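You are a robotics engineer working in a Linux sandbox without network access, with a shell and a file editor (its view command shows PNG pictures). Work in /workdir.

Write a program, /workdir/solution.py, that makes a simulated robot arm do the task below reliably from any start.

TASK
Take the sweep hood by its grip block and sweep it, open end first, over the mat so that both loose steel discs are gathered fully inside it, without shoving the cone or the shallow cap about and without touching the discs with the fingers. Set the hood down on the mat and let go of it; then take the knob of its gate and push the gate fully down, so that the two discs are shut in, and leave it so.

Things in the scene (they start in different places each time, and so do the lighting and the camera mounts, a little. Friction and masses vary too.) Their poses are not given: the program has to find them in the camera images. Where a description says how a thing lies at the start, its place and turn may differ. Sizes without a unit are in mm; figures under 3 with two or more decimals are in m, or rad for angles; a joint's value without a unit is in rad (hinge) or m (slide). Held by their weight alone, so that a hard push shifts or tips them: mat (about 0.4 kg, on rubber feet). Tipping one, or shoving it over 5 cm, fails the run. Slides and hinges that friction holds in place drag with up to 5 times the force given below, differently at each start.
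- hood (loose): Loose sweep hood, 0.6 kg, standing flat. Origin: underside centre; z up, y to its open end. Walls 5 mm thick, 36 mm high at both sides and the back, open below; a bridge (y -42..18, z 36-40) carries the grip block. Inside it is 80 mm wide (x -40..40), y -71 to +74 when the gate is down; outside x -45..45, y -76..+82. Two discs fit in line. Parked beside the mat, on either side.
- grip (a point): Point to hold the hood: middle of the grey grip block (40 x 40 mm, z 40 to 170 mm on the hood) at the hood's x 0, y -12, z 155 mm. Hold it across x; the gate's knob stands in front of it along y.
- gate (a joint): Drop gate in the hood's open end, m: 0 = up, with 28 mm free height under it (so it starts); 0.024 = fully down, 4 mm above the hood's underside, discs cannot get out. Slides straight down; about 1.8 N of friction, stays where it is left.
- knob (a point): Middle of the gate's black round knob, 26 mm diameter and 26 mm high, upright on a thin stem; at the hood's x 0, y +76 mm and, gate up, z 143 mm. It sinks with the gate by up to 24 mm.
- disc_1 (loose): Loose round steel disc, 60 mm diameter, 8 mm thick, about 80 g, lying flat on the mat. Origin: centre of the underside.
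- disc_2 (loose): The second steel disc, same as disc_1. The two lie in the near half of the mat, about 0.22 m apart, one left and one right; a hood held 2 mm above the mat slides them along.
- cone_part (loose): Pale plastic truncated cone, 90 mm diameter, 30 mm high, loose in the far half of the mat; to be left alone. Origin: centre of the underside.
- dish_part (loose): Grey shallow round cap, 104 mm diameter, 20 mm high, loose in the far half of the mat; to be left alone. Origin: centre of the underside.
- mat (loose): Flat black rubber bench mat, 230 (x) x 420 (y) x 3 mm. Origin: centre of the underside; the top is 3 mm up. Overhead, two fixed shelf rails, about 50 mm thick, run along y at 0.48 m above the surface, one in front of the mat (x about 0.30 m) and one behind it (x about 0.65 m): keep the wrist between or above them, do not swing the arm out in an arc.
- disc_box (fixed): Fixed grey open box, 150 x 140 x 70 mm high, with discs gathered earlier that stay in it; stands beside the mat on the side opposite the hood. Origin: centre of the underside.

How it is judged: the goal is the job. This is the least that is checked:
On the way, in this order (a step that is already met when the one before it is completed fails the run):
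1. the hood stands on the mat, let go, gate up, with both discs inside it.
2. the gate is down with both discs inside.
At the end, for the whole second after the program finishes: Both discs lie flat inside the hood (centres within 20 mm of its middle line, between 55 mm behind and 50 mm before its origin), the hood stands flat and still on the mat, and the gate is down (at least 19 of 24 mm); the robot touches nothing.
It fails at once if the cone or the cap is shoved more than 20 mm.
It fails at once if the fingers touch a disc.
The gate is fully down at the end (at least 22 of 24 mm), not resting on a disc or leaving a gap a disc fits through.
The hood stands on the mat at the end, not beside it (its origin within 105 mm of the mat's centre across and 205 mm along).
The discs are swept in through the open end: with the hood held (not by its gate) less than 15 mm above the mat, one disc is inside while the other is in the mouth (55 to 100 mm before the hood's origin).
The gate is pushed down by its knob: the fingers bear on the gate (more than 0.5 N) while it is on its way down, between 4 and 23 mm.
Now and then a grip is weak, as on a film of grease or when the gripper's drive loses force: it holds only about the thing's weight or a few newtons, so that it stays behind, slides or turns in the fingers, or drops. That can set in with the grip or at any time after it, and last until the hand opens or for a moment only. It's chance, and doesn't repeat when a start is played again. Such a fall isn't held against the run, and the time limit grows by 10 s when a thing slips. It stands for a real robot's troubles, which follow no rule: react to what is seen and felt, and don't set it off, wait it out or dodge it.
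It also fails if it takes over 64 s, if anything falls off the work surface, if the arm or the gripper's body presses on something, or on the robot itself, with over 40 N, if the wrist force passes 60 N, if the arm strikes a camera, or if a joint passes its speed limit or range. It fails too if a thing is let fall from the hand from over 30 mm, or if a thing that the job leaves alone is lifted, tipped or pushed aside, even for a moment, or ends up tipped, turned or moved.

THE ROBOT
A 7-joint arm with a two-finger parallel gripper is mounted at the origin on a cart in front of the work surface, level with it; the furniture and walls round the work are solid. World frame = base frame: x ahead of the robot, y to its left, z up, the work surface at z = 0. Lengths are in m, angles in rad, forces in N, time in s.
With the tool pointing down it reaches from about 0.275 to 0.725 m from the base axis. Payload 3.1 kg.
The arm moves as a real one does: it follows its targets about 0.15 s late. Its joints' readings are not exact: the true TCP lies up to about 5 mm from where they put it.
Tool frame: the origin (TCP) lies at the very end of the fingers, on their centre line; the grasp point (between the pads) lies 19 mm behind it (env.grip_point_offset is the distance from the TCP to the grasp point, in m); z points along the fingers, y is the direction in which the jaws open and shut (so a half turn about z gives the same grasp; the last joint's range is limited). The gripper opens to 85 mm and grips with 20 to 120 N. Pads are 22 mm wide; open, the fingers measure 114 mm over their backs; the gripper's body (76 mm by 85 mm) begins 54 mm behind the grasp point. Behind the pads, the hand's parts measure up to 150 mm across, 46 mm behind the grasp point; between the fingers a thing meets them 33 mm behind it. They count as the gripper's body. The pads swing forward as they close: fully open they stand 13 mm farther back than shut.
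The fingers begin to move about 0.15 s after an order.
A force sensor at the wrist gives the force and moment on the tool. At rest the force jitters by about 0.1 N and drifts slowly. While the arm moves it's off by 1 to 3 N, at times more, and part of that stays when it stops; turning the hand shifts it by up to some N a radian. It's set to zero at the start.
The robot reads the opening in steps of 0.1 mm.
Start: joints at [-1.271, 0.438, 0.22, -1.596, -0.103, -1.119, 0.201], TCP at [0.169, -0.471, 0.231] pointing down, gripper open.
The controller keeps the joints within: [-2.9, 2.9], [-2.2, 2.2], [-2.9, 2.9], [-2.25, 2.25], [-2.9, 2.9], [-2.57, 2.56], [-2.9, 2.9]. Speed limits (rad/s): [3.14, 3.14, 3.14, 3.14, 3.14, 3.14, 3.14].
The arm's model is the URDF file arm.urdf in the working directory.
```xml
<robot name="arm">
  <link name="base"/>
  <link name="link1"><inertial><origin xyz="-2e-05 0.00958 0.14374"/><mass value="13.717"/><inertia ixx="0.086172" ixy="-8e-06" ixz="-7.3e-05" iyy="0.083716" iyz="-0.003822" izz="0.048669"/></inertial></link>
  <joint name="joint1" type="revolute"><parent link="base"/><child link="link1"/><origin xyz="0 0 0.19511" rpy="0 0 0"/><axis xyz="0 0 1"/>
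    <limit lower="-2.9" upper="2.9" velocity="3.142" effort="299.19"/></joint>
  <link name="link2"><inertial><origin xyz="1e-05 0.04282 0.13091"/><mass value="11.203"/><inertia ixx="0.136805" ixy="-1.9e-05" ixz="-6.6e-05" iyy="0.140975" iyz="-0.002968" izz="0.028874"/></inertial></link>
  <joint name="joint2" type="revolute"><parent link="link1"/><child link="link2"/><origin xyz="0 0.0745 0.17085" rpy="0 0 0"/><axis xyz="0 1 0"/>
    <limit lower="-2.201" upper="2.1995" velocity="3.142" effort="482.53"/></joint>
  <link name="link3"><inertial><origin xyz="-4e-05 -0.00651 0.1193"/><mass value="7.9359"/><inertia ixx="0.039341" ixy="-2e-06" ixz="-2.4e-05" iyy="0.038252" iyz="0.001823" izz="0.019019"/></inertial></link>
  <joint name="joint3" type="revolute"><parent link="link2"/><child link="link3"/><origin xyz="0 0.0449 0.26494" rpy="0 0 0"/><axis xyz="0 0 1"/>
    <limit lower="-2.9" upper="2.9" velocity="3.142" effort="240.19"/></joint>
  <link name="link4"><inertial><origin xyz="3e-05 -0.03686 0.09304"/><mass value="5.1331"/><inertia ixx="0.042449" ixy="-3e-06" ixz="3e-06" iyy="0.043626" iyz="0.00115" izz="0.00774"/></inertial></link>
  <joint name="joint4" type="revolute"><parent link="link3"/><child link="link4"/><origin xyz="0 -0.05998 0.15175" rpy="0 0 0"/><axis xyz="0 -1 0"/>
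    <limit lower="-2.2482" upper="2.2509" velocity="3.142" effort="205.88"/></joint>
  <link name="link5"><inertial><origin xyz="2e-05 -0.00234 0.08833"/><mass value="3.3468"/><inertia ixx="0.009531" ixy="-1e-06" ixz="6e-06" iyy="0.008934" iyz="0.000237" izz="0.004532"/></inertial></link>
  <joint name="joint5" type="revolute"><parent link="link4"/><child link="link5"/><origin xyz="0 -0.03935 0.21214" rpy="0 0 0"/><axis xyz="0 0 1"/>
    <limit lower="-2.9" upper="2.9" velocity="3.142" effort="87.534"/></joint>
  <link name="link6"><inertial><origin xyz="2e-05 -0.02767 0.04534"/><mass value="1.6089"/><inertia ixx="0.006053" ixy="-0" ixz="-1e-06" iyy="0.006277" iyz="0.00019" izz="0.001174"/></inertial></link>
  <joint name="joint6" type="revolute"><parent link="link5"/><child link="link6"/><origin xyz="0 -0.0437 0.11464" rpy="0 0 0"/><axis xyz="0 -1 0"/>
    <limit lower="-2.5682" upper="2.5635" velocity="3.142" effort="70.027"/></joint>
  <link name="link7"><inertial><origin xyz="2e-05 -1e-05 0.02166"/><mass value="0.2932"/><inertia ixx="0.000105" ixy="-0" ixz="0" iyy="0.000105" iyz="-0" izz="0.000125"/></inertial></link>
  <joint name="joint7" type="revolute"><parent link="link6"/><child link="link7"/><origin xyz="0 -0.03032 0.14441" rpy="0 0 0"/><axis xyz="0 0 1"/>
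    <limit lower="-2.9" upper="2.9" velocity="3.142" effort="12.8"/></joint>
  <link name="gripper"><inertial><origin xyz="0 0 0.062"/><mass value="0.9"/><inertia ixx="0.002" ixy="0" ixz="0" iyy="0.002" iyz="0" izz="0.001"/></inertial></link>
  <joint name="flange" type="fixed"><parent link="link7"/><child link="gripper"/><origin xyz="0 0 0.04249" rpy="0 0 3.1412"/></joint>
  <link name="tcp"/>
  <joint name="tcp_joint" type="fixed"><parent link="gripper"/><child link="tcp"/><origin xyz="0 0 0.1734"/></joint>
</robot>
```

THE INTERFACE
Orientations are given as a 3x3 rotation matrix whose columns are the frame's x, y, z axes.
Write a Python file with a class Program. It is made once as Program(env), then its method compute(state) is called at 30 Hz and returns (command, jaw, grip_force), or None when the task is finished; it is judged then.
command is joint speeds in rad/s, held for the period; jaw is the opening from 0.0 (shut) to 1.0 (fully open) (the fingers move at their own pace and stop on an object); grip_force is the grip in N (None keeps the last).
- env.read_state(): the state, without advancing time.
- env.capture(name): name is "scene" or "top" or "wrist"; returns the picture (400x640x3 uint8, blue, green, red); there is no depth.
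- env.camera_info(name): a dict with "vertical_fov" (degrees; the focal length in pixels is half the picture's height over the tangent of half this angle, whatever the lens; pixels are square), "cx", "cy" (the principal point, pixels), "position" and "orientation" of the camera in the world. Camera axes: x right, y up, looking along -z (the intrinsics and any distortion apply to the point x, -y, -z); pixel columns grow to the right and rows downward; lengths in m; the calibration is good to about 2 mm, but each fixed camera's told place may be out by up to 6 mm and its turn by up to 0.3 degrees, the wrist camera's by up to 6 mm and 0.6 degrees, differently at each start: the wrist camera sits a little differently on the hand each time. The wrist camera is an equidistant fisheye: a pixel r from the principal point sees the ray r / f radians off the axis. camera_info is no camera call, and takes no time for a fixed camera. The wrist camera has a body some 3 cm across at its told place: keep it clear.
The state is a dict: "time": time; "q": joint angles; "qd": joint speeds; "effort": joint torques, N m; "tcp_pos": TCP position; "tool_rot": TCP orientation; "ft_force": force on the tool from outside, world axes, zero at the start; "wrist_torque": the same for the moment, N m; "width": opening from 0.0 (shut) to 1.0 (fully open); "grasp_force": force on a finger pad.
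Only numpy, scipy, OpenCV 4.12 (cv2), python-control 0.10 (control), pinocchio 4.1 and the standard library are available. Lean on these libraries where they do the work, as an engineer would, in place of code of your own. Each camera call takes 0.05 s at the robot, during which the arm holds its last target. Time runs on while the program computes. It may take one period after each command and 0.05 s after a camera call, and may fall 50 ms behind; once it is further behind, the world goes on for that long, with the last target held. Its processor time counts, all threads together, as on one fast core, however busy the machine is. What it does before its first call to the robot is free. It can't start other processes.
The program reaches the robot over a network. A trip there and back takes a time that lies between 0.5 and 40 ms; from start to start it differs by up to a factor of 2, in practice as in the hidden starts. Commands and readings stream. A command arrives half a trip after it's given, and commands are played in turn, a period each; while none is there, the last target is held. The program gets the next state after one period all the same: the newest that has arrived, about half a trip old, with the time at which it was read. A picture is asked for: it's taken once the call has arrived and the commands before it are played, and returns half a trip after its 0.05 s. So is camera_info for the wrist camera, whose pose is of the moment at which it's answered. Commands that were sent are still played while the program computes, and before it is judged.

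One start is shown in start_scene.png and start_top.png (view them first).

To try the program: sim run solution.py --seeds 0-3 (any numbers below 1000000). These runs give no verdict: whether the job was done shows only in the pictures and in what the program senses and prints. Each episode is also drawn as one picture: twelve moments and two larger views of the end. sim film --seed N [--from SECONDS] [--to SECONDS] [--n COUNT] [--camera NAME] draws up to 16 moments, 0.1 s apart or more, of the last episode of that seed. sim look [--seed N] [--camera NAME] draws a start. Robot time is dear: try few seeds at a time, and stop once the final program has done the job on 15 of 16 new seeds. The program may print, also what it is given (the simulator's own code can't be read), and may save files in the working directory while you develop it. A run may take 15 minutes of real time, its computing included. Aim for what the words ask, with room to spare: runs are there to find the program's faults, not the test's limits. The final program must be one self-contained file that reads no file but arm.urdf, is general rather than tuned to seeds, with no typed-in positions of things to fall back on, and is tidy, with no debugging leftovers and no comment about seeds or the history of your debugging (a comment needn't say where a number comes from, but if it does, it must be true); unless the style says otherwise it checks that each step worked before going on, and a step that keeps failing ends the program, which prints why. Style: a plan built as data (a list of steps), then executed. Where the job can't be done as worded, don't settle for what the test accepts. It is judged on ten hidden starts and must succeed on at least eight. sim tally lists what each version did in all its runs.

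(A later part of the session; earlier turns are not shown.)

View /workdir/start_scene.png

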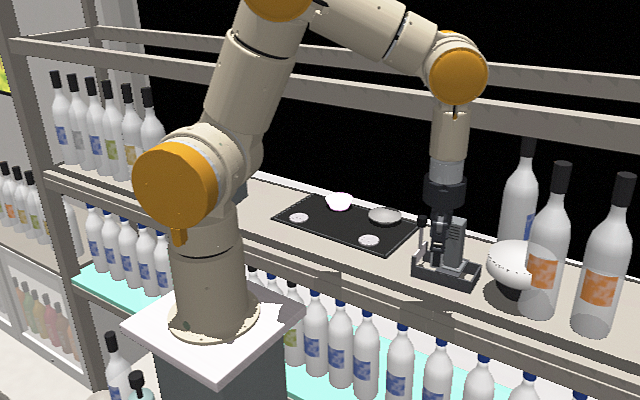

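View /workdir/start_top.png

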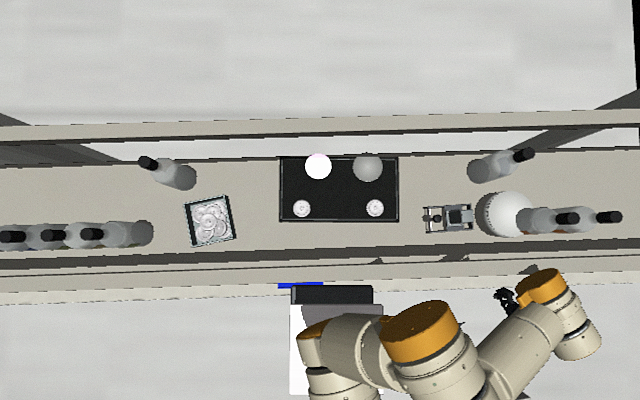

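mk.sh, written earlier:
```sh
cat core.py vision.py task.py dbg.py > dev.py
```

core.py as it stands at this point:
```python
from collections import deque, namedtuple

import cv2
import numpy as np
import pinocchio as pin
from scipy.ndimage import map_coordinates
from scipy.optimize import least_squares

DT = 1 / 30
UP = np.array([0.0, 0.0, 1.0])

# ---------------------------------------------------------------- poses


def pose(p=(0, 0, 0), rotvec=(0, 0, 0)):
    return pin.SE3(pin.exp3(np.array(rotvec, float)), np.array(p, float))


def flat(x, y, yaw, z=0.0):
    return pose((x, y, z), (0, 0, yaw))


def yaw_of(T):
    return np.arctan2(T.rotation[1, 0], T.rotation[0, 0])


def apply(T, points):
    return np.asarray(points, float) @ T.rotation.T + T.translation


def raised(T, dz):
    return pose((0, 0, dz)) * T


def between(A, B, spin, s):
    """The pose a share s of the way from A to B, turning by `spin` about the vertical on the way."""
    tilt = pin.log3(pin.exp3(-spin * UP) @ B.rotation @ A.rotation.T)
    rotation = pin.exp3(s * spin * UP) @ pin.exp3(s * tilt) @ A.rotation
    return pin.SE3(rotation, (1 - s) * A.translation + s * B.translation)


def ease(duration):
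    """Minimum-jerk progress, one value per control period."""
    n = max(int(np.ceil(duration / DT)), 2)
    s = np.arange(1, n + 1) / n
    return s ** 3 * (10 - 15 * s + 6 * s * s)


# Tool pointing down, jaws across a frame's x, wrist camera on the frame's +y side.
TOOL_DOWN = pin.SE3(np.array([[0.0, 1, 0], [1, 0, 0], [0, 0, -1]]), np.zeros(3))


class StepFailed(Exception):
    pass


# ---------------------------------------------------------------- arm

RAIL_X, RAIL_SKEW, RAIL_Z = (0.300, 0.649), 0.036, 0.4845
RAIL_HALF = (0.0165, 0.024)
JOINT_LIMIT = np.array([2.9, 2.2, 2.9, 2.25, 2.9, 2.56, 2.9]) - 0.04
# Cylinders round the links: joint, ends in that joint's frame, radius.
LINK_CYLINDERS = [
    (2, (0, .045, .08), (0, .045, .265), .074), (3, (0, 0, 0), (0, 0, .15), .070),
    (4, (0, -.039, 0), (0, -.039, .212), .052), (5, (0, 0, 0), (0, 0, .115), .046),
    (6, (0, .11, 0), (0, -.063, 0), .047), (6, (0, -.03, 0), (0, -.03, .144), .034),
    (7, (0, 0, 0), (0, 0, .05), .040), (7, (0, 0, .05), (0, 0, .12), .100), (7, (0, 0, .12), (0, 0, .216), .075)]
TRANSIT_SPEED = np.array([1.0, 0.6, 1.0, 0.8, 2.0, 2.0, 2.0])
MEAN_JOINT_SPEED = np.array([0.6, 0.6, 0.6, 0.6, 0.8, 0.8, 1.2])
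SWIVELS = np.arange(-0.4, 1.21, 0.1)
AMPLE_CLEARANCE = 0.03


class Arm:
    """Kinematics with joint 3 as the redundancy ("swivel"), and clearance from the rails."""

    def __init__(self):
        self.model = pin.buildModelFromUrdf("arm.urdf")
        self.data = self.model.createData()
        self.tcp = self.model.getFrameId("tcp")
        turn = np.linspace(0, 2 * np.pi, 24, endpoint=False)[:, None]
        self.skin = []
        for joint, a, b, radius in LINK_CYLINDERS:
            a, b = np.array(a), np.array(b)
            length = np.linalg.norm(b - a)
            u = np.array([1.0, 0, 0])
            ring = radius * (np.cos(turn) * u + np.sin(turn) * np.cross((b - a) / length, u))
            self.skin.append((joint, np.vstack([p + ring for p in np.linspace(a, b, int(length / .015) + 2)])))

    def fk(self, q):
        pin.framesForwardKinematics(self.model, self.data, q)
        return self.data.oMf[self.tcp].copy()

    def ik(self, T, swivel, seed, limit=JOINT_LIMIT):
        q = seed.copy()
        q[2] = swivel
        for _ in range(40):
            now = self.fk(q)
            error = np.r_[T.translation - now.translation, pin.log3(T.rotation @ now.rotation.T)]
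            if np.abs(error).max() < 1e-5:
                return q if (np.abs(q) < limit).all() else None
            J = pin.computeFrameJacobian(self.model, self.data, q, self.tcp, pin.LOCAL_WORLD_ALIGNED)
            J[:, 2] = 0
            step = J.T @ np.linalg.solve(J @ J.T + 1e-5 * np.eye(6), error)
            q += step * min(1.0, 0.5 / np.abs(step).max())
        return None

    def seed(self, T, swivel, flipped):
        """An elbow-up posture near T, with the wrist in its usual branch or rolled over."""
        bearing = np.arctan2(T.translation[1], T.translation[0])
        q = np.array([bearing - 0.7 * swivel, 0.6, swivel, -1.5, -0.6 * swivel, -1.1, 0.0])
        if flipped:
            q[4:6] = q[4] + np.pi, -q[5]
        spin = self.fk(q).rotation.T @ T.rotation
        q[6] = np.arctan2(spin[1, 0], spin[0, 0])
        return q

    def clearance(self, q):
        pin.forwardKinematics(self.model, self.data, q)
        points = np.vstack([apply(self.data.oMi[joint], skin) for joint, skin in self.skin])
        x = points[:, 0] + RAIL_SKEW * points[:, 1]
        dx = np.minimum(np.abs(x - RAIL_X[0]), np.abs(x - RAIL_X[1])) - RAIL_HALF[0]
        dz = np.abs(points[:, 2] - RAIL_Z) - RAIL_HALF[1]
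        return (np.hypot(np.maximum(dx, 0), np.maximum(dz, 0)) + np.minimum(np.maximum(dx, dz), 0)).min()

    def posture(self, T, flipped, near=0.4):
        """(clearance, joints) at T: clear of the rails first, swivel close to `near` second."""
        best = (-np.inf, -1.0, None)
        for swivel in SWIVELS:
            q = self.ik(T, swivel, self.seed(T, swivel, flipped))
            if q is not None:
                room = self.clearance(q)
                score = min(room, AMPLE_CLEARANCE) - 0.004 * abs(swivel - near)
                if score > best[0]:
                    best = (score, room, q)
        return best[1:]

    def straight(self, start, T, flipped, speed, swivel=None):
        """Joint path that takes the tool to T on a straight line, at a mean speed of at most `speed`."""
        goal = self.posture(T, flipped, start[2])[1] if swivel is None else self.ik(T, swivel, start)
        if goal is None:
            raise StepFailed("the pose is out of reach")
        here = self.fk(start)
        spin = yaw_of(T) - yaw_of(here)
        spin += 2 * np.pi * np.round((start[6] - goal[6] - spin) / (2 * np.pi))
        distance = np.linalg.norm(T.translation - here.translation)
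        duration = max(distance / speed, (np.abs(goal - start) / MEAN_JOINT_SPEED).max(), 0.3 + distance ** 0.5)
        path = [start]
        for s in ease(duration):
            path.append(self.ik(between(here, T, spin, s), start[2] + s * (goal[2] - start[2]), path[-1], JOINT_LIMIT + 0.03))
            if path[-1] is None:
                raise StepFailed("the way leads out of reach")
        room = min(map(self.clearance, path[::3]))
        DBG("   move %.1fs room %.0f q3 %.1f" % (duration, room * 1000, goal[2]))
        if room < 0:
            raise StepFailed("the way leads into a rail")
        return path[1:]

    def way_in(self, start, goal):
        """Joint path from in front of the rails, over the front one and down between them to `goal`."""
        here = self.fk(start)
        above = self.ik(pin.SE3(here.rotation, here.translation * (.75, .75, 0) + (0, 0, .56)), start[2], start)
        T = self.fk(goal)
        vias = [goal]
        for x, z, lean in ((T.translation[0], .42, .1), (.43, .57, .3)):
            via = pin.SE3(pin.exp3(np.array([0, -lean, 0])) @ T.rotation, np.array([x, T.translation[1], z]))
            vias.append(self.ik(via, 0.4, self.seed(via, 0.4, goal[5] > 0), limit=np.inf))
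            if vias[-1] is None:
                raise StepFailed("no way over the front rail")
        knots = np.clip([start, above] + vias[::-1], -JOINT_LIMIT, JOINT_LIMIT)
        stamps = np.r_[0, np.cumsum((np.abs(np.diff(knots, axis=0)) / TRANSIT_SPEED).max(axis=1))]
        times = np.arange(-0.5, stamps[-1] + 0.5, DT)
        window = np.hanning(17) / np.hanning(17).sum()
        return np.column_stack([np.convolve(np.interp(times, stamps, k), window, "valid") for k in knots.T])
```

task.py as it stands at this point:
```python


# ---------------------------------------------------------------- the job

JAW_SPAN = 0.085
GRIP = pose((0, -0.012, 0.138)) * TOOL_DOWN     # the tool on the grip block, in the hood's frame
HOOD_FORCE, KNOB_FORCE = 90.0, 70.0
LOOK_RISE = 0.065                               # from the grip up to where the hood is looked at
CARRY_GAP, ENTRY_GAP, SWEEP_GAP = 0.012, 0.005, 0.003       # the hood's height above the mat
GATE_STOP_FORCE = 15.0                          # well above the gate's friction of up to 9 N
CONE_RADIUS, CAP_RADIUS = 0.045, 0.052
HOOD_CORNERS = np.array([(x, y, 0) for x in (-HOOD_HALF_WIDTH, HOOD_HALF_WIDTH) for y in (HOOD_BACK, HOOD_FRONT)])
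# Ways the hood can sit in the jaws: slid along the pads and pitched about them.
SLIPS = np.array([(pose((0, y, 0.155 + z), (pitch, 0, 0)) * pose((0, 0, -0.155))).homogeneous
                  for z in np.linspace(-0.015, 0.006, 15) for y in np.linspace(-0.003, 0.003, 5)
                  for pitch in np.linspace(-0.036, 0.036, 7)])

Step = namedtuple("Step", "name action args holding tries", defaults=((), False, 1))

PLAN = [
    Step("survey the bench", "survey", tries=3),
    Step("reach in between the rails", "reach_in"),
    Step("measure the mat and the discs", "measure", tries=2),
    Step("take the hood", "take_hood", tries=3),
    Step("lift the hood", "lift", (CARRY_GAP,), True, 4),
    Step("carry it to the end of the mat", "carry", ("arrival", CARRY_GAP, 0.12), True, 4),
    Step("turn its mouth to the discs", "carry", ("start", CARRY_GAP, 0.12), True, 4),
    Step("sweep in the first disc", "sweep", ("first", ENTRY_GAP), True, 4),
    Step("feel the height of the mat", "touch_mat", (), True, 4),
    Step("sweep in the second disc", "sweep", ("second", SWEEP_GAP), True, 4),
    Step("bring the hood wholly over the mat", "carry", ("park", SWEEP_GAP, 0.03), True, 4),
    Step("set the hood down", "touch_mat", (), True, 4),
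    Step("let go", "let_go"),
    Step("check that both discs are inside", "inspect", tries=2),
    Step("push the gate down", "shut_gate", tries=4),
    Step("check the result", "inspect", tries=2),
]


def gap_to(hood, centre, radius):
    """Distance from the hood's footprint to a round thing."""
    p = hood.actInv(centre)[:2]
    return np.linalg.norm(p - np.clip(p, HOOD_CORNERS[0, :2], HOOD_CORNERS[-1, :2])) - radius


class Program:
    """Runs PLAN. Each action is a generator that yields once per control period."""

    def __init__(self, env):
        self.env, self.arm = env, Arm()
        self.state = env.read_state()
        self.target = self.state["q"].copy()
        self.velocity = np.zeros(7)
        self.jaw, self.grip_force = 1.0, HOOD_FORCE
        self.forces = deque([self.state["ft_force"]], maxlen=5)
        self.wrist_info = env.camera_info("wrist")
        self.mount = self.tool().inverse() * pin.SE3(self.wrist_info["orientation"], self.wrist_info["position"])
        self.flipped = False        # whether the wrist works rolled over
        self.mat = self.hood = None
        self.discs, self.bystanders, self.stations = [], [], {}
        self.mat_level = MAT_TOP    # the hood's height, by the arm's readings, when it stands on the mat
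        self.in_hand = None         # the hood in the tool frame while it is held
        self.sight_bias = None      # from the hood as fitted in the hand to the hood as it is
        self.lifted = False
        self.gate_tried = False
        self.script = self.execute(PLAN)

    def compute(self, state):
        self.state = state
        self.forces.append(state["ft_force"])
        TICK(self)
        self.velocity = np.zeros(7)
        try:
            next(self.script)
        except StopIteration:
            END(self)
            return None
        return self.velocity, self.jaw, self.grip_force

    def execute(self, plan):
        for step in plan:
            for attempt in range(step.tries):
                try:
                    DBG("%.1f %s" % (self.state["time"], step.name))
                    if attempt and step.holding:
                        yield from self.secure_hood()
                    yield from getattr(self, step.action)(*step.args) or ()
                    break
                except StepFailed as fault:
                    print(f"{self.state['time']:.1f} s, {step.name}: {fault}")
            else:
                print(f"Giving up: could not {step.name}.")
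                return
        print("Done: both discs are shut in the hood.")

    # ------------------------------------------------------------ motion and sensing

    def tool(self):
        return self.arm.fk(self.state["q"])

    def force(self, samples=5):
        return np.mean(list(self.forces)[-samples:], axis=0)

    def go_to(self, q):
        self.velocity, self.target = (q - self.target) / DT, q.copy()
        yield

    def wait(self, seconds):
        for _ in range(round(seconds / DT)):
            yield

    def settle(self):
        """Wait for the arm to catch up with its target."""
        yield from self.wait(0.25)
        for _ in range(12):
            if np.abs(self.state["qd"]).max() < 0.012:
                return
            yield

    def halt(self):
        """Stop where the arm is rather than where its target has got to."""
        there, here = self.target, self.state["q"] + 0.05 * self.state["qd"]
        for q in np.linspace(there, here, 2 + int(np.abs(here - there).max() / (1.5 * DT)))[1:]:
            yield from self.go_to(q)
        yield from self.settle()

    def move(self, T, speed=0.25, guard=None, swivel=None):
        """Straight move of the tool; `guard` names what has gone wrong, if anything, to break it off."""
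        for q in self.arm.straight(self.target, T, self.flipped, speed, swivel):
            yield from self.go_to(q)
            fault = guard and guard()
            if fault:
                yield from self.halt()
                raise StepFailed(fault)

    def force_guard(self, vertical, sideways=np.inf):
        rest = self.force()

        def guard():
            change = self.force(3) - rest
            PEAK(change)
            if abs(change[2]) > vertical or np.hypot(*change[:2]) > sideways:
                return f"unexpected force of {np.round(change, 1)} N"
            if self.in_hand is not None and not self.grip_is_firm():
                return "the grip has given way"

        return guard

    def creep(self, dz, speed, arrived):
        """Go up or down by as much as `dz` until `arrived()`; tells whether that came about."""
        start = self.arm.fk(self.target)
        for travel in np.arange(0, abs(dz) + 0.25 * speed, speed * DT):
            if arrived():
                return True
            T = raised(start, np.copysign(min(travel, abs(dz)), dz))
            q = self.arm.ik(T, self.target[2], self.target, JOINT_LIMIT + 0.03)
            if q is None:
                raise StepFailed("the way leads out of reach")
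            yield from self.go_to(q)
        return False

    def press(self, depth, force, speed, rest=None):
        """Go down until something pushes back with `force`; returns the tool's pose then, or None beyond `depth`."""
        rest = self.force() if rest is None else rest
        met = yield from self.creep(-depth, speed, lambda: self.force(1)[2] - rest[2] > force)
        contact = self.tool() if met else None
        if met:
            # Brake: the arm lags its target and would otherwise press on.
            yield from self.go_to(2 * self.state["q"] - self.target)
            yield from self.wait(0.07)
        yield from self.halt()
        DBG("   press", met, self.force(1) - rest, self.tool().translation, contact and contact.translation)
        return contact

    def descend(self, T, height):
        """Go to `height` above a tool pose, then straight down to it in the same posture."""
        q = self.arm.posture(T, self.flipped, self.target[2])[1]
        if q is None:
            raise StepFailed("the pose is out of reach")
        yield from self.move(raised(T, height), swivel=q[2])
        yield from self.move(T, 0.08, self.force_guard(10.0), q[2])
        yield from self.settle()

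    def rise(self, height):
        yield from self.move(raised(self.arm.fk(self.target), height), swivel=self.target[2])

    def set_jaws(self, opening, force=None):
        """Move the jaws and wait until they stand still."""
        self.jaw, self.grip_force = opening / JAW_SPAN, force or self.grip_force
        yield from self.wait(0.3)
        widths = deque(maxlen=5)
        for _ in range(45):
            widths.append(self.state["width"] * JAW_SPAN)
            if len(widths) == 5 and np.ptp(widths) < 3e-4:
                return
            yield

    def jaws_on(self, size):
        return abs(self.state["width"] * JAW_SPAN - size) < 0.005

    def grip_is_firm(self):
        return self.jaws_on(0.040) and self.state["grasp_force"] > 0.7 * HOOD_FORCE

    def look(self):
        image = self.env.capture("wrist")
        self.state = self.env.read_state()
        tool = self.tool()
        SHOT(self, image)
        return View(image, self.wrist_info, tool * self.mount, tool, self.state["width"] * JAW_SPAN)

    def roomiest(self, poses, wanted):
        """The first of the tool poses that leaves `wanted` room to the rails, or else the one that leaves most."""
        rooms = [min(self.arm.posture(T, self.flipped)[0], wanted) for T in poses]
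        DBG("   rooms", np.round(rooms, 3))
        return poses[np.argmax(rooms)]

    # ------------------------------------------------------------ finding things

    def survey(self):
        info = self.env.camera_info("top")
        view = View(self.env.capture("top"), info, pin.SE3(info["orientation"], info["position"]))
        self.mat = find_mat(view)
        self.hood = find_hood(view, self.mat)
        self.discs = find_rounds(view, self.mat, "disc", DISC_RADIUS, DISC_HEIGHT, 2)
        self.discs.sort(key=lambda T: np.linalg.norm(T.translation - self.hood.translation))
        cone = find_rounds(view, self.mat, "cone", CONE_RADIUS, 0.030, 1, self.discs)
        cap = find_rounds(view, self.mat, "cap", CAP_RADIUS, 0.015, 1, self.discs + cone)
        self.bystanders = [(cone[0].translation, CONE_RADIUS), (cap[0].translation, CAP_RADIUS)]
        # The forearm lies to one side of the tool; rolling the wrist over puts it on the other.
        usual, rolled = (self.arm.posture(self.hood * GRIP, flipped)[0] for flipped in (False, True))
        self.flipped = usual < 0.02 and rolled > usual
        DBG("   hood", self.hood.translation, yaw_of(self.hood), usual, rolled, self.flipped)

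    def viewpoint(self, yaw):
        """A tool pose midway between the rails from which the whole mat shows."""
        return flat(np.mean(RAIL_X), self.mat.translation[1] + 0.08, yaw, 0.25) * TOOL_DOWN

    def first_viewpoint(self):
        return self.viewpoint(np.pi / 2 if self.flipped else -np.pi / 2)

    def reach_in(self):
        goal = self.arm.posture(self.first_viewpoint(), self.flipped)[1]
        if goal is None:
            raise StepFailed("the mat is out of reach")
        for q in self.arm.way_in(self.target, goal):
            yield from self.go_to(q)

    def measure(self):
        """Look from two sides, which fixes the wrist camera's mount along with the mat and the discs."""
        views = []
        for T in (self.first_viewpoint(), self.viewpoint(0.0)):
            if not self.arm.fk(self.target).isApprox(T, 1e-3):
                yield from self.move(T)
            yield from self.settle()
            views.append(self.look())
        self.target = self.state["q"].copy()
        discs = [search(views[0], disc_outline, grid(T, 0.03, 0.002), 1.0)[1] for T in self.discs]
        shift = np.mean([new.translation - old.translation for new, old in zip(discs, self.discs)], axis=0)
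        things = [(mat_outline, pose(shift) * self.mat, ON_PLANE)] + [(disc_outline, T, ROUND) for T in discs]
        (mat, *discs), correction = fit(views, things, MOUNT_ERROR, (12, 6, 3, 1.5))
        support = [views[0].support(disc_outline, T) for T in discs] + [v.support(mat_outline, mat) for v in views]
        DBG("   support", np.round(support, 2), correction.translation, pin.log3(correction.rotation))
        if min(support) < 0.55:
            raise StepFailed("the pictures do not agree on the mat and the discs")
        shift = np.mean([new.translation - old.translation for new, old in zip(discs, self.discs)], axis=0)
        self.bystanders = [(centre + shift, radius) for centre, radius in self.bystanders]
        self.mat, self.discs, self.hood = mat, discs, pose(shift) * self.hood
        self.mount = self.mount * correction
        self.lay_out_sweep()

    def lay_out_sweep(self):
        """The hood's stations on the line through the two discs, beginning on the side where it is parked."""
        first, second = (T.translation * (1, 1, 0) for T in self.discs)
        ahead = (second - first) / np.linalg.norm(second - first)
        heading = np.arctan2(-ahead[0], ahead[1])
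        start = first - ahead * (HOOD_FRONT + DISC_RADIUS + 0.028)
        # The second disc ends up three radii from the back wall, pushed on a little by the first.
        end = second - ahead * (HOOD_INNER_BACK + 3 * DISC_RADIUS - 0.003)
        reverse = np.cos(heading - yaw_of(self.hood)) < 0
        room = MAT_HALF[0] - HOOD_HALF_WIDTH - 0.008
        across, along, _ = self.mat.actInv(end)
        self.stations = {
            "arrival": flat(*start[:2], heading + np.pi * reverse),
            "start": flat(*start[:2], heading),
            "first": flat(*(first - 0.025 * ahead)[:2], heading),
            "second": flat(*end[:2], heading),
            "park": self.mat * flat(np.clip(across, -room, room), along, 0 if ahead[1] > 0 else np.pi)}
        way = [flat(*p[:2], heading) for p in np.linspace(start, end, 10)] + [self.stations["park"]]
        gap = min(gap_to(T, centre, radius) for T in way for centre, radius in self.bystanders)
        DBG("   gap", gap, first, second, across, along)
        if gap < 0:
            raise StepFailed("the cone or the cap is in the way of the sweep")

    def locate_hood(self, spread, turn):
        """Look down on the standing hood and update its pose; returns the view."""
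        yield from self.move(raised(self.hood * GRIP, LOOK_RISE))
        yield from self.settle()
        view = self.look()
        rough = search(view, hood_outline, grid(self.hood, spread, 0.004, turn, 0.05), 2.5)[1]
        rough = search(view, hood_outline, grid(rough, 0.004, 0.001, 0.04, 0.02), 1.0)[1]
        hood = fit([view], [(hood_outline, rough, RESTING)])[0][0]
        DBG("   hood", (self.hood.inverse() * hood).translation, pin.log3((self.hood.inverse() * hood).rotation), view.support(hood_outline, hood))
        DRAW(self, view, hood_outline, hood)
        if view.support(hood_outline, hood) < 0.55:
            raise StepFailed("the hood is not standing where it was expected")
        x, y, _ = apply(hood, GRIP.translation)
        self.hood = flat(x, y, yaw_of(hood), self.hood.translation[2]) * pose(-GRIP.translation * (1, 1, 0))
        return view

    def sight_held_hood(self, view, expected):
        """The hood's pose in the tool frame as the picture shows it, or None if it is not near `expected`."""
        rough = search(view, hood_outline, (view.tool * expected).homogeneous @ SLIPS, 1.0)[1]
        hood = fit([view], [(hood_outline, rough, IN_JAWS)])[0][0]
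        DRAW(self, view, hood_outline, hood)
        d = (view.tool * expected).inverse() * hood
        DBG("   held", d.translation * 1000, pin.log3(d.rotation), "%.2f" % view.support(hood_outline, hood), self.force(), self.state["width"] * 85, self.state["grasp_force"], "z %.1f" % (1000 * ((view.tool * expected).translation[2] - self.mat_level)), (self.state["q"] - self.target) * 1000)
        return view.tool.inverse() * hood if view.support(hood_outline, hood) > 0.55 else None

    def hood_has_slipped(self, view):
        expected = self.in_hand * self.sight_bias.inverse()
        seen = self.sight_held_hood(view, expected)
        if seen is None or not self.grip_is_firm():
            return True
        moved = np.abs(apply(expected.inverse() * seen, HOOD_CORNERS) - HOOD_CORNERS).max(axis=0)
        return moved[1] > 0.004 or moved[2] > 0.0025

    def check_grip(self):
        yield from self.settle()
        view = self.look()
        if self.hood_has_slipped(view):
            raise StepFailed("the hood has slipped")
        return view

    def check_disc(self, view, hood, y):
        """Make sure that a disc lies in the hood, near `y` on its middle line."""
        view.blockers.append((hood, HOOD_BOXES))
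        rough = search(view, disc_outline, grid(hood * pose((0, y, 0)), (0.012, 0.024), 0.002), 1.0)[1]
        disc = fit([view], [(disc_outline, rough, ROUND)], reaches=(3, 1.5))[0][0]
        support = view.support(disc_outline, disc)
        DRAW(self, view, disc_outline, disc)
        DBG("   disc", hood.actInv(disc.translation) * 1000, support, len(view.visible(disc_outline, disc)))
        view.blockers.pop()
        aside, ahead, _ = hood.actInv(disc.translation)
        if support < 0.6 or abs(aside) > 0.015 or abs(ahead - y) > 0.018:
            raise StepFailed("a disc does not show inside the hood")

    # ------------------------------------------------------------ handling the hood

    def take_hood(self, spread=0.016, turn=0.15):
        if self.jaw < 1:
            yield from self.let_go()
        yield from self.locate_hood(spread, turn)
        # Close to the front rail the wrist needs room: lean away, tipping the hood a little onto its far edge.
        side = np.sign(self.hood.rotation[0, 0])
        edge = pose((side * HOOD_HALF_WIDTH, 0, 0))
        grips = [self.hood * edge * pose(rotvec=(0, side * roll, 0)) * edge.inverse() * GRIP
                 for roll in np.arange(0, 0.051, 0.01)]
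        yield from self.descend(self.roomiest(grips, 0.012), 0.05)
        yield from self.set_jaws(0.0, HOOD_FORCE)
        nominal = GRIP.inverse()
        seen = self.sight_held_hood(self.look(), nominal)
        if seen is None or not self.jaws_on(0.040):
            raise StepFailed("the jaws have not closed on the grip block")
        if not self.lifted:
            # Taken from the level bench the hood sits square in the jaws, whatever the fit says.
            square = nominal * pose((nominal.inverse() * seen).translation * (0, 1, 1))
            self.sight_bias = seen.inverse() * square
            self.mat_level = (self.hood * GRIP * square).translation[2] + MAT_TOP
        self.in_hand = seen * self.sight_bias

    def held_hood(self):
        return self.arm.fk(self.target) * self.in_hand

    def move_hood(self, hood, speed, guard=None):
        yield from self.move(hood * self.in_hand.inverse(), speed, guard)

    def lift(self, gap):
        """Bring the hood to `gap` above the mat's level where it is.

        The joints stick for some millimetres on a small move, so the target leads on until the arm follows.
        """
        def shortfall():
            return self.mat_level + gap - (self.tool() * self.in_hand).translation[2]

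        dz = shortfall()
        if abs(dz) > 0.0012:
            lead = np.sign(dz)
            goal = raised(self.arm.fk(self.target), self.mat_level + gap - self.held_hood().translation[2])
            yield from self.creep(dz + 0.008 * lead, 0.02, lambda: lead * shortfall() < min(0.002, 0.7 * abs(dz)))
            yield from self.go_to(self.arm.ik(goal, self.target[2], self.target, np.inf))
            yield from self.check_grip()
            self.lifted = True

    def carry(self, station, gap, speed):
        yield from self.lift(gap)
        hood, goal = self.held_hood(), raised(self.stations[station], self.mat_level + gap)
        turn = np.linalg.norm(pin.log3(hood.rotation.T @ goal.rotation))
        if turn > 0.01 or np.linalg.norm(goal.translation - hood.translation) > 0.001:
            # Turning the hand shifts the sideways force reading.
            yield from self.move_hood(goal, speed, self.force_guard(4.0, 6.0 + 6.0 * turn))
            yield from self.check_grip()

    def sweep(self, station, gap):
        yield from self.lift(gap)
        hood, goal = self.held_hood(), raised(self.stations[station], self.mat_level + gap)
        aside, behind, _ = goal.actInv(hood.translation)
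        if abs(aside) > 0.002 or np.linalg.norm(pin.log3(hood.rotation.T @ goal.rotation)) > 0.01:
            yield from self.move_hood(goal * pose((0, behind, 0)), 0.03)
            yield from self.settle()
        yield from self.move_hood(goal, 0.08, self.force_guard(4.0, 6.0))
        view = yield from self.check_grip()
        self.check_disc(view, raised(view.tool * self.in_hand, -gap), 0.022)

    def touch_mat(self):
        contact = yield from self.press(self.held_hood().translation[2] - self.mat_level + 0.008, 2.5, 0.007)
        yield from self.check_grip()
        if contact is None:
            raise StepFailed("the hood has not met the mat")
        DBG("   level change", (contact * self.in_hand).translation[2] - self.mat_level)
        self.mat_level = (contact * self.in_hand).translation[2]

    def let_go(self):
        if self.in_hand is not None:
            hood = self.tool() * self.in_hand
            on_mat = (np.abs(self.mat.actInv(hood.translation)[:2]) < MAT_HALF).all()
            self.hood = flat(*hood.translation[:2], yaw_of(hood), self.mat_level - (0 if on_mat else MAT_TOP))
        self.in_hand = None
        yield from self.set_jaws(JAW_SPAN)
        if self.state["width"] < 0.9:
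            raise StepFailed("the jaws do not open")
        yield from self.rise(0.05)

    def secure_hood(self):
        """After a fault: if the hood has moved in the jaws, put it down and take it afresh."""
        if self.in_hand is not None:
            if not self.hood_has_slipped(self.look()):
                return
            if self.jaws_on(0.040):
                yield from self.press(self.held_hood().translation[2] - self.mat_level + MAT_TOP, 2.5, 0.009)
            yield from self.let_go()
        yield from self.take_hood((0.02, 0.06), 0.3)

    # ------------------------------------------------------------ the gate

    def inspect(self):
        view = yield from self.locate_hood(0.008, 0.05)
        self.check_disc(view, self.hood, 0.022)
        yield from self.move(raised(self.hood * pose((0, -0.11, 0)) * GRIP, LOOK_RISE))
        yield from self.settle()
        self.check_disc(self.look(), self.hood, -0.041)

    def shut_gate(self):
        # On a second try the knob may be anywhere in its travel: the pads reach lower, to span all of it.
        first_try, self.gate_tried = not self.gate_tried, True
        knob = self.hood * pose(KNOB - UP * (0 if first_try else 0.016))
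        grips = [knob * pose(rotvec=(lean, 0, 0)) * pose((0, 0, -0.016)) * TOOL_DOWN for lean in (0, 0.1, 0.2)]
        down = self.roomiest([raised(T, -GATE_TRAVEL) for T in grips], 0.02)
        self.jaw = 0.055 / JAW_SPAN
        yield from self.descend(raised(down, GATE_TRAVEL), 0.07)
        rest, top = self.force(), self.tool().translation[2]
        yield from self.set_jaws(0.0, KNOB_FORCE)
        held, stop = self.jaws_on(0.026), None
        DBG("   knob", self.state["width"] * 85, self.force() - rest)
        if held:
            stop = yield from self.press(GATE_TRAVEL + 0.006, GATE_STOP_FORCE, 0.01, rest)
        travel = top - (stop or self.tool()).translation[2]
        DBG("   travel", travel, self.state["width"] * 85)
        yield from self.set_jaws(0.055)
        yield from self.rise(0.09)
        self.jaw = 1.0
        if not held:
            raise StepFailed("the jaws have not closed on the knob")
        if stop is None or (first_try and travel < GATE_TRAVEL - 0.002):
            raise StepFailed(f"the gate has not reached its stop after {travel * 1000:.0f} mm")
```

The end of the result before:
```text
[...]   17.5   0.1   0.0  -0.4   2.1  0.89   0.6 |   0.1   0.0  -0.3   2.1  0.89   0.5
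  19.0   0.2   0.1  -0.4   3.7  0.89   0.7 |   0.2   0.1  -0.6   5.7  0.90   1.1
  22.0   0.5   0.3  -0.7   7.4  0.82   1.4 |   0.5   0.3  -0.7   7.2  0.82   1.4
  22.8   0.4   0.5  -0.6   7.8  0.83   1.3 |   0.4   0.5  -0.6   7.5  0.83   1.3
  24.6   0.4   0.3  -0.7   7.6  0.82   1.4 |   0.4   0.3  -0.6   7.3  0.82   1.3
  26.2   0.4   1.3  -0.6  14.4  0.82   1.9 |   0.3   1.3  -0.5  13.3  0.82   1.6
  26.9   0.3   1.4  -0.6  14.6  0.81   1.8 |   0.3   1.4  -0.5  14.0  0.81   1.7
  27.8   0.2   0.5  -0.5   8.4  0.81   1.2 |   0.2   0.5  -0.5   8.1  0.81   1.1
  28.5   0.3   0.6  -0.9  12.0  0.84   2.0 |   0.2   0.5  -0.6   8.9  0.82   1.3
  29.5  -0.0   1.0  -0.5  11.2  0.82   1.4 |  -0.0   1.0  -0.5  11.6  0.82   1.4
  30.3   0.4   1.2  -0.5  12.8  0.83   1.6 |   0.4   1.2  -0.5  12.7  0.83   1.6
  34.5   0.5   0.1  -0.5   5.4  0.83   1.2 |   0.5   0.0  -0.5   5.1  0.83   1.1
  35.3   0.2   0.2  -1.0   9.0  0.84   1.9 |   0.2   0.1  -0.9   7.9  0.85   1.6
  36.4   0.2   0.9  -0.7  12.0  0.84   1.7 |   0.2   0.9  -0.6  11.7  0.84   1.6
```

```bash
cd /workdir; python3 - <<'E'
s=open('core.py').read()
s=s.replace("AMPLE_CLEARANCE = 0.03","AMPLE_ROOM, LEAST_ROOM = 0.030, 0.012      # between the arm and a rail")
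s=s.replace('''near=0.4):
        """(clearance, joints) at T: clear of the rails first, swivel close to `near` second."""''','''near=0.4, enough=AMPLE_ROOM):
        """(clearance, joints) at T: up to `enough` room to the rails first, swivel close to `near` second."""''').replace("min(room, AMPLE_CLEARANCE)","min(room, enough)")
s=s.replace('''        goal = self.posture(T, flipped, start[2])[1] if swivel is None else self.ik(T, swivel, start)
''','''        preference = (start[2], AMPLE_ROOM) if swivel is None else (swivel, LEAST_ROOM)
        goal = self.posture(T, flipped, *preference)[1]
''')
s=s.replace('''at a mean speed of at most `speed`."""''','''at a mean speed of at most `speed`.

        The arm ends in its roomiest posture, or as close to `swivel` as is safe if that is given.
        """''')
open('core.py','w').write(s)
s=open('task.py').read()
s=s.replace("self.roomiest(grips, 0.012)","self.roomiest(grips, LEAST_ROOM)")
s=s.replace('''        moved = np.abs(apply(expected.inverse() * seen, HOOD_CORNERS) - HOOD_CORNERS).max(axis=0)''','''        ends = HOOD_CORNERS * (0, 1, 0)
        moved = np.abs(apply(expected.inverse() * seen, ends) - ends).max(axis=0)''')
s=s.replace("        self.gate_tried = False\n","        self.gate_pushed = False\n        self.gate_due = GATE_TRAVEL - 0.002     # how far the gate must still go, at the least\n")
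a=s.index("    def shut_gate(")
s=s[:a]+'''    def shut_gate(self):
        # Once pushed, the knob may be anywhere in its travel: the pads then reach lower, to span all of it.
        knob = self.hood * pose(KNOB - UP * (0.016 if self.gate_pushed else 0))
        grips = [knob * pose(rotvec=(lean, 0, 0)) * pose((0, 0, -0.016)) * TOOL_DOWN for lean in (0, 0.1, 0.2)]
        down = self.roomiest([raised(T, -GATE_TRAVEL) for T in grips], 0.02)
        self.jaw = KNOB_OPENING / JAW_SPAN
        yield from self.descend(raised(down, GATE_TRAVEL), 0.07)
        rest, top = self.force(), self.tool().translation[2]
        yield from self.set_jaws(0.0, KNOB_FORCE)
        DBG("   knob", self.state["width"] * 85, self.force() - rest)
        fault = None
        if not self.jaws_on(KNOB_WIDTH):
            fault = "the jaws have not closed on the knob"
        else:
            self.gate_pushed = True
            stop = yield from self.press(GATE_TRAVEL + 0.006, GATE_STOP_FORCE, 0.009, rest)
            if stop is None:
                self.gate_due, fault = 0.0, "the jaws have slid down the knob"
            else:
                DBG("   travel", top - stop.translation[2])
                self.gate_due -= max(top - stop.translation[2], 0.0)
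                if self.gate_due > 0:
                    fault = "the gate has jammed before its stop"
        yield from self.set_jaws(KNOB_OPENING)
        yield from self.rise(0.09)
        self.jaw = 1.0
        if fault:
            raise StepFailed(fault)
'''
s=s.replace("JAW_SPAN = 0.085\n","JAW_SPAN, KNOB_OPENING = 0.085, 0.055\nBLOCK_WIDTH, KNOB_WIDTH = 0.040, 0.026\n").replace("jaws_on(0.040)","jaws_on(BLOCK_WIDTH)")
open('task.py','w').write(s)
E
sh mk.sh; cat > f.sh <<'E'
grep -v "rooms\|drawn" o.txt | awk '/ move /{r=$4+0; if(m==""||r<m)m=r; next} /^seed/{m=""} / id /{print "    minroom",m} / held /{ if(!V) next} /^ +[0-9.]+ [a-z]+ [a-z]/ && !/ s, /{next} {print}' V=$1 | cut -c1-150
E
sim run dev.py --seeds 3-8 > o.txt; sh f.sh
```

```text
seed 3: ran (41.51 s, 1.14 s of it while the program computed)
  peaks (forces smoothed over 0.04 s; joint_speed as a share of its limit): {'wrist_N': 24.93, 'joint_speed': 0.7}
  printed:
       hood [0.4429 0.3476 0.    ] -0.23999999999999996 0.0038962274495890764 0.051088396101256886 True
       support [1.   0.81 0.89 0.77] [-0.0011 -0.0022  0.0006] [ 0.0065 -0.0047 -0.0007]
       gap 0.024618131042718754 [0.476  0.1162 0.    ] [ 0.4794 -0.1161  0.    ] -0.06957872511726865 -0.0914361697028673
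       hood [ 0.0035 -0.0005  0.001 ] [-0.0083  0.0011  0.0059] 0.9021406727828746
       peak [ 0.9 -0.6  1. ]
       peak [ 0.9 -1.6  0.9]
       peak [ 3.  -1.8  1.1]
       peak [ 1.  -1.3 -0.5]
       disc [-1.143  25.9363  0.    ] 1.0 23
       press True [-0.0209  3.0868 12.895 ] [0.4763 0.1524 0.1428] [0.4761 0.1519 0.1433]
       level change 0.0022426996681436133
       peak [ 0.7  1.7 -0.7]
       disc [-0.3231 18.1326  0.    ] 1.0 21
       peak [-0.5 -0.9  0.5]
       press True [-1.0314  1.968   7.2407] [ 0.4875 -0.0898  0.1428] [ 0.4873 -0.09    0.1431]
       level change -0.00017780599664099506
       hood [ 0.0003  0.0008 -0.0008] [ 0.0021 -0.0069  0.0013] 0.8795180722891566
       disc [ 8.9141 21.0506  0.    ] 1.0 21
       disc [  8.7918 -37.8762   0.    ] 1.0 17
       peak [-0.8  1.4 -1.3]
       knob 23.843793911007023 [-0.0618  0.3287  3.317 ]
       press True [-4.362   0.7698 24.3661] [ 0.4889 -0.1789  0.1084] [ 0.4888 -0.1787  0.1086]
       travel 0.024477870284489056
       hood [ 0.0008 -0.0001 -0.0018] [ 0.0035 -0.0019 -0.0056] 0.8731117824773413
       disc [ 8.353  21.4786  0.    ] 1.0 21
       disc [  8.2636 -37.1143   0.    ] 1.0 17
    Done: both discs are shut in the hood.
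    minroom 19
    id 3831a3
seed 4: ran (41.65 s, 1.32 s of it while the program computed)
  peaks (forces smoothed over 0.04 s; joint_speed as a share of its limit): {'wrist_N': 24.1, 'joint_speed': 0.7}
  printed:
       hood [0.4126 0.394  0.    ] -0.26 -0.012387519182100223 0.04021720901561617 True
       support [1.   0.83 0.93 0.91] [-0.0015 -0.0023  0.0081] [-0.0001 -0.0043 -0.0009]
       gap 0.02732630975538656 [0.4967 0.1341 0.    ] [ 0.4916 -0.1301  0.    ] -0.04855661503344335 -0.11338452404528948
       hood [-0.0014  0.0026  0.0017] [-0.0158  0.0003  0.0412] 0.9666666666666667
       peak [0.5 0.6 2.1]
       peak [-0.9  1.4  1.2]
       peak [-6.1 -2.  -1. ]
       peak [ 0.9  1.5 -1.3]
       disc [-1.9582 27.05    0.    ] 1.0 23
       press True [0.6906 1.1679 8.8251] [0.4981 0.1686 0.1428] [0.498  0.168  0.1432]
       level change 0.0021917648459377796
       peak [ 1.   1.1 -1.2]
       disc [ 0.7016 18.9868  0.    ] 1.0 21
       peak [0.2 0.3 0.4]
       press True [-0.9058  2.5577  7.6179] [ 0.4929 -0.1057  0.1429] [ 0.4927 -0.1059  0.1432]
       level change -3.848307605358592e-07
       hood [ 0.0004  0.0003 -0.0022] [-0.0049 -0.0092  0.0041] 0.9427710843373494
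       disc [ 2.2421 18.1562  0.    ] 1.0 19
       disc [  2.9309 -39.5331   0.    ] 1.0 17
       peak [-1.2  2.2  1.3]
       knob 23.731323185011707 [-2.4515 -0.3267  2.1257]
       press True [-8.3486  0.5046 22.0973] [ 0.4904 -0.1936  0.1098] [ 0.4903 -0.1934  0.11  ]
       travel 0.024165903215646184
       hood [ 0.0008 -0.001  -0.0026] [-0.0049 -0.0071 -0.0013] 0.918429003021148
       disc [ 2.4363 18.0738  0.    ] 1.0 19
       disc [  2.865  -39.4569   0.    ] 1.0 17
    Done: both discs are shut in the hood.
    minroom 11
    id 361052
seed 5: ran (38.25 s, 1.27 s of it while the program computed)
  peaks (forces smoothed over 0.04 s; joint_speed as a share of its limit): {'wrist_N': 23.64, 'joint_speed': 0.68}
  printed:
       hood [ 0.3964 -0.3013  0.    ] -0.32999999999999996 0.00917650972980151 -0.014778601435446445 False
       support [1.   1.   0.91 0.91] [-0.0007 -0.0052  0.0047] [-0.0008  0.0033  0.0004]
       gap 0.018259131129847513 [ 0.4774 -0.105   0.    ] [0.5021 0.1348 0.    ] -0.04812800827372918 0.11521180476737121
       hood [-0.0006  0.0009  0.0015] [-0.0033  0.0028  0.0053] 0.9575757575757575
       peak [-0.7 -0.7  1.3]
       peak [ 1.8 -1.1  1.3]
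       peak [0.9 1.2 0.6]
       disc [ 1.0224 28.1935 -0.    ] 1.0 25
       press True [ 0.0642  4.3006 15.6239] [ 0.4745 -0.141   0.1426] [ 0.4742 -0.141   0.143 ]
       level change 0.002019241516467432
       peak [ 1.  -1.4 -1.3]
       disc [ 0.6378 17.863  -0.    ] 1.0 19
       peak [-0.2  0.2  0.4]
       press True [-0.6125  1.1175 14.1526] [0.501  0.1076 0.1423] [0.5009 0.1077 0.1425]
       level change -0.0005365585367360648
       hood [ 0.0002 -0.0006 -0.0005] [-0.0054  0.007  -0.0014] 0.9401197604790419
       disc [-0.7715 17.6805  0.    ] 1.0 19
       disc [ -5.0656 -40.8066   0.    ] 1.0 17
       peak [-1.7 -1.6  1. ]
       knob 23.843793911007023 [-1.8962  0.2804  4.2932]
       press True [-4.6436 -1.59   21.3097] [0.505  0.1962 0.1085] [0.5049 0.196  0.1087]
       travel 0.024453843574441442
       hood [-0.0009 -0.0011 -0.0012] [-0.0051  0.0078 -0.0051] 0.908284023668639
       disc [-0.9076 17.9077  0.    ] 1.0 19
       disc [ -5.0379 -40.3315   0.    ] 1.0 17
    Done: both discs are shut in the hood.
    minroom 12
    id a0654f
seed 6: ran (39.04 s, 1.22 s of it while the program computed)
  peaks (forces smoothed over 0.04 s; joint_speed as a share of its limit): {'wrist_N': 24.07, 'joint_speed': 0.68}
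  printed:
       hood [ 0.5212 -0.3654  0.    ] -0.12 0.016230170868113004 -0.0037992213434450486 False
       support [0.89 1.   0.88 0.92] [-0.0016 -0.0008 -0.0011] [ 0.0062 -0.001  -0.0006]
       gap 0.033818352595055556 [ 0.4674 -0.1071  0.    ] [0.4987 0.1224 0.    ] -0.04864212482227736 0.11243204152832229
       hood [-0.0033  0.005   0.0014] [-0.0019  0.0065  0.0069] 0.9818181818181818
       peak [ 0.7 -0.9 -1.8]
       peak [-1.9 -1.7 -0.6]
       peak [-0.9 -1.2 -0.7]
       disc [-0.8498 27.0294  0.    ] 0.9565217391304348 23
       press True [-1.2295  3.2159 14.1666] [ 0.4628 -0.1439  0.1419] [ 0.4626 -0.1437  0.1422]
       level change 0.0012245635349987264
       peak [-0.7 -1.6  1. ]
       disc [ 0.3029 17.5452  0.    ] 1.0 19
       peak [ 0.3 -0.6  0.5]
       press True [-4.0816  1.7582 18.2736] [0.4969 0.0949 0.1418] [0.4969 0.0949 0.1418]
       level change -0.0003777265512557304
       hood [-0.0003 -0.0002 -0.0007] [-0.0004  0.0085 -0.0034] 0.9367469879518072
       disc [ 0.8141 17.9932  0.    ] 1.0 19
       disc [ -6.9812 -40.133    0.    ] 1.0 17
       peak [-0.6 -2.1  0.9]
       knob 23.843793911007023 [-1.2673  0.3266  3.7932]
       press True [-3.7833 -2.6765 22.4188] [0.4992 0.1834 0.1074] [0.4991 0.183  0.1076]
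       travel 0.024539848296781658
       hood [-0.0012 -0.0005 -0.0016] [ 0.0008  0.0093 -0.0008] 0.9146341463414634
       disc [ 0.6794 18.4094  0.    ] 1.0 21
       disc [ -7.0714 -39.5198   0.    ] 1.0 17
    Done: both discs are shut in the hood.
    minroom 19
    id b199a7
seed 7: ran (42.04 s, 1.02 s of it while the program computed)
  peaks (forces smoothed over 0.04 s; joint_speed as a share of its limit): {'wrist_N': 24.47, 'joint_speed': 0.71}
  printed:
       hood [0.4481 0.4441 0.    ] 0.20999999999999996 0.0042184780920469095 0.03448467198386025 True
       support [1.   0.75 0.93 0.91] [ 0.0006 -0.0019  0.0025] [ 0.0085 -0.0008 -0.0003]
       gap 0.03787701216387218 [0.4792 0.122  0.    ] [ 0.4862 -0.1043  0.    ] -0.05436903892337148 -0.09464422536927164
       hood [ 0.0053 -0.0037  0.0012] [-0.0054  0.0008  0.0252] 0.9519519519519519
       peak [-0.6 -0.6  1.7]
       peak [-1.3  1.7 -0.9]
       peak [ 4.5 -2.3  1. ]
       peak [1.4 1.1 1.3]
       disc [-1.9108 25.9268 -0.    ] 1.0 23
       press True [ 0.1993  2.7252 13.3224] [0.4789 0.1586 0.1428] [0.4787 0.1581 0.1433]
       level change 0.002250155582295274
       peak [-0.9  0.9 -0.9]
       disc [ 0.2535 18.0288 -0.    ] 1.0 21
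       peak [-0.4  0.3 -0.2]
       press True [-1.1438  2.0918  6.9829] [ 0.4867 -0.0779  0.143 ] [ 0.4865 -0.078   0.1433]
       level change 5.0321655459983905e-05
       hood [-0.0004 -0.0001 -0.0012] [-0.0008 -0.0076  0.0017] 0.9154078549848943
       disc [ 1.7758 18.5602  0.    ] 1.0 19
       disc [  5.1169 -39.6249   0.    ] 1.0 17
       peak [0.9 2.1 1.4]
       knob 23.843793911007023 [-2.7626  0.1572  3.5459]
       press True [-8.5873  0.3354 22.9385] [ 0.4859 -0.1667  0.1091] [ 0.4858 -0.1665  0.1093]
       travel 0.02443440254486748
       hood [ 0.0008 -0.0002 -0.0019] [ 0.0007 -0.0077  0.0012] 0.9186746987951807
       disc [ 2.1234 18.5503  0.    ] 1.0 19
       disc [  5.1262 -39.0623   0.    ] 1.0 17
    Done: both discs are shut in the hood.
    minroom 19
    id 749adf
seed 8: ran (38.21 s, 1.08 s of it while the program computed)
  peaks (forces smoothed over 0.04 s; joint_speed as a share of its limit): {'wrist_N': 25.98, 'joint_speed': 0.68}
  printed:
       hood [ 0.5406 -0.3178  0.    ] -0.08 0.022500262078240855 0.004364150093103363 False
       support [0.86 1.   0.86 0.88] [ 0.0036 -0.0006  0.0019] [0.0055 0.0083 0.0005]
       gap 0.03276328031560969 [ 0.4825 -0.1065  0.    ] [0.4635 0.1322 0.    ] -0.08468032249083898 0.11198865188477244
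       hood [0.0014 0.002  0.001 ] [ 0.0016  0.0057 -0.014 ] 0.9637462235649547
       peak [ 1.1 -0.9  0.6]
       peak [-1.5 -2.5  0.9]
       peak [ 0.5 -1.2 -1.2]
       disc [ 1.4364 26.9559 -0.    ] 1.0 23
       press True [-3.1386  2.0063 17.9093] [ 0.4857 -0.1443  0.1418] [ 0.4856 -0.1442  0.1419]
       level change 0.0008994423457153204
       peak [-1.1 -1.2  1.1]
       disc [ 0.3132 17.373   0.    ] 1.0 19
       peak [-0.9  1.1  0.5]
       press True [-1.0266  2.2883 14.7606] [0.489  0.1046 0.142 ] [0.489  0.1045 0.1421]
       level change 0.00020823527149485543
       hood [-0.001  -0.0005 -0.0002] [-0.0007  0.0084  0.0001] 0.9307228915662651
       disc [-10.6995  20.2603   0.    ] 1.0 20
       disc [-10.5642 -38.5581   0.    ] 1.0 17
       peak [-1.  -2.5  1.8]
       knob 23.95626463700234 [-1.8725  0.2149  3.5688]
       press True [-7.7036 -3.442  23.262 ] [0.4877 0.1937 0.1073] [0.4876 0.1932 0.1075]
       travel 0.024553231702740375
       hood [-0.0011  0.0001  0.0001] [-0.0018  0.0095 -0.0054] 0.8909090909090909
       disc [-11.0388  19.7701   0.    ] 1.0 18
       disc [-10.4517 -38.9655   0.    ] 1.0 17
    Done: both discs are shut in the hood.
    minroom 21
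    id 4fa947
6 run
```

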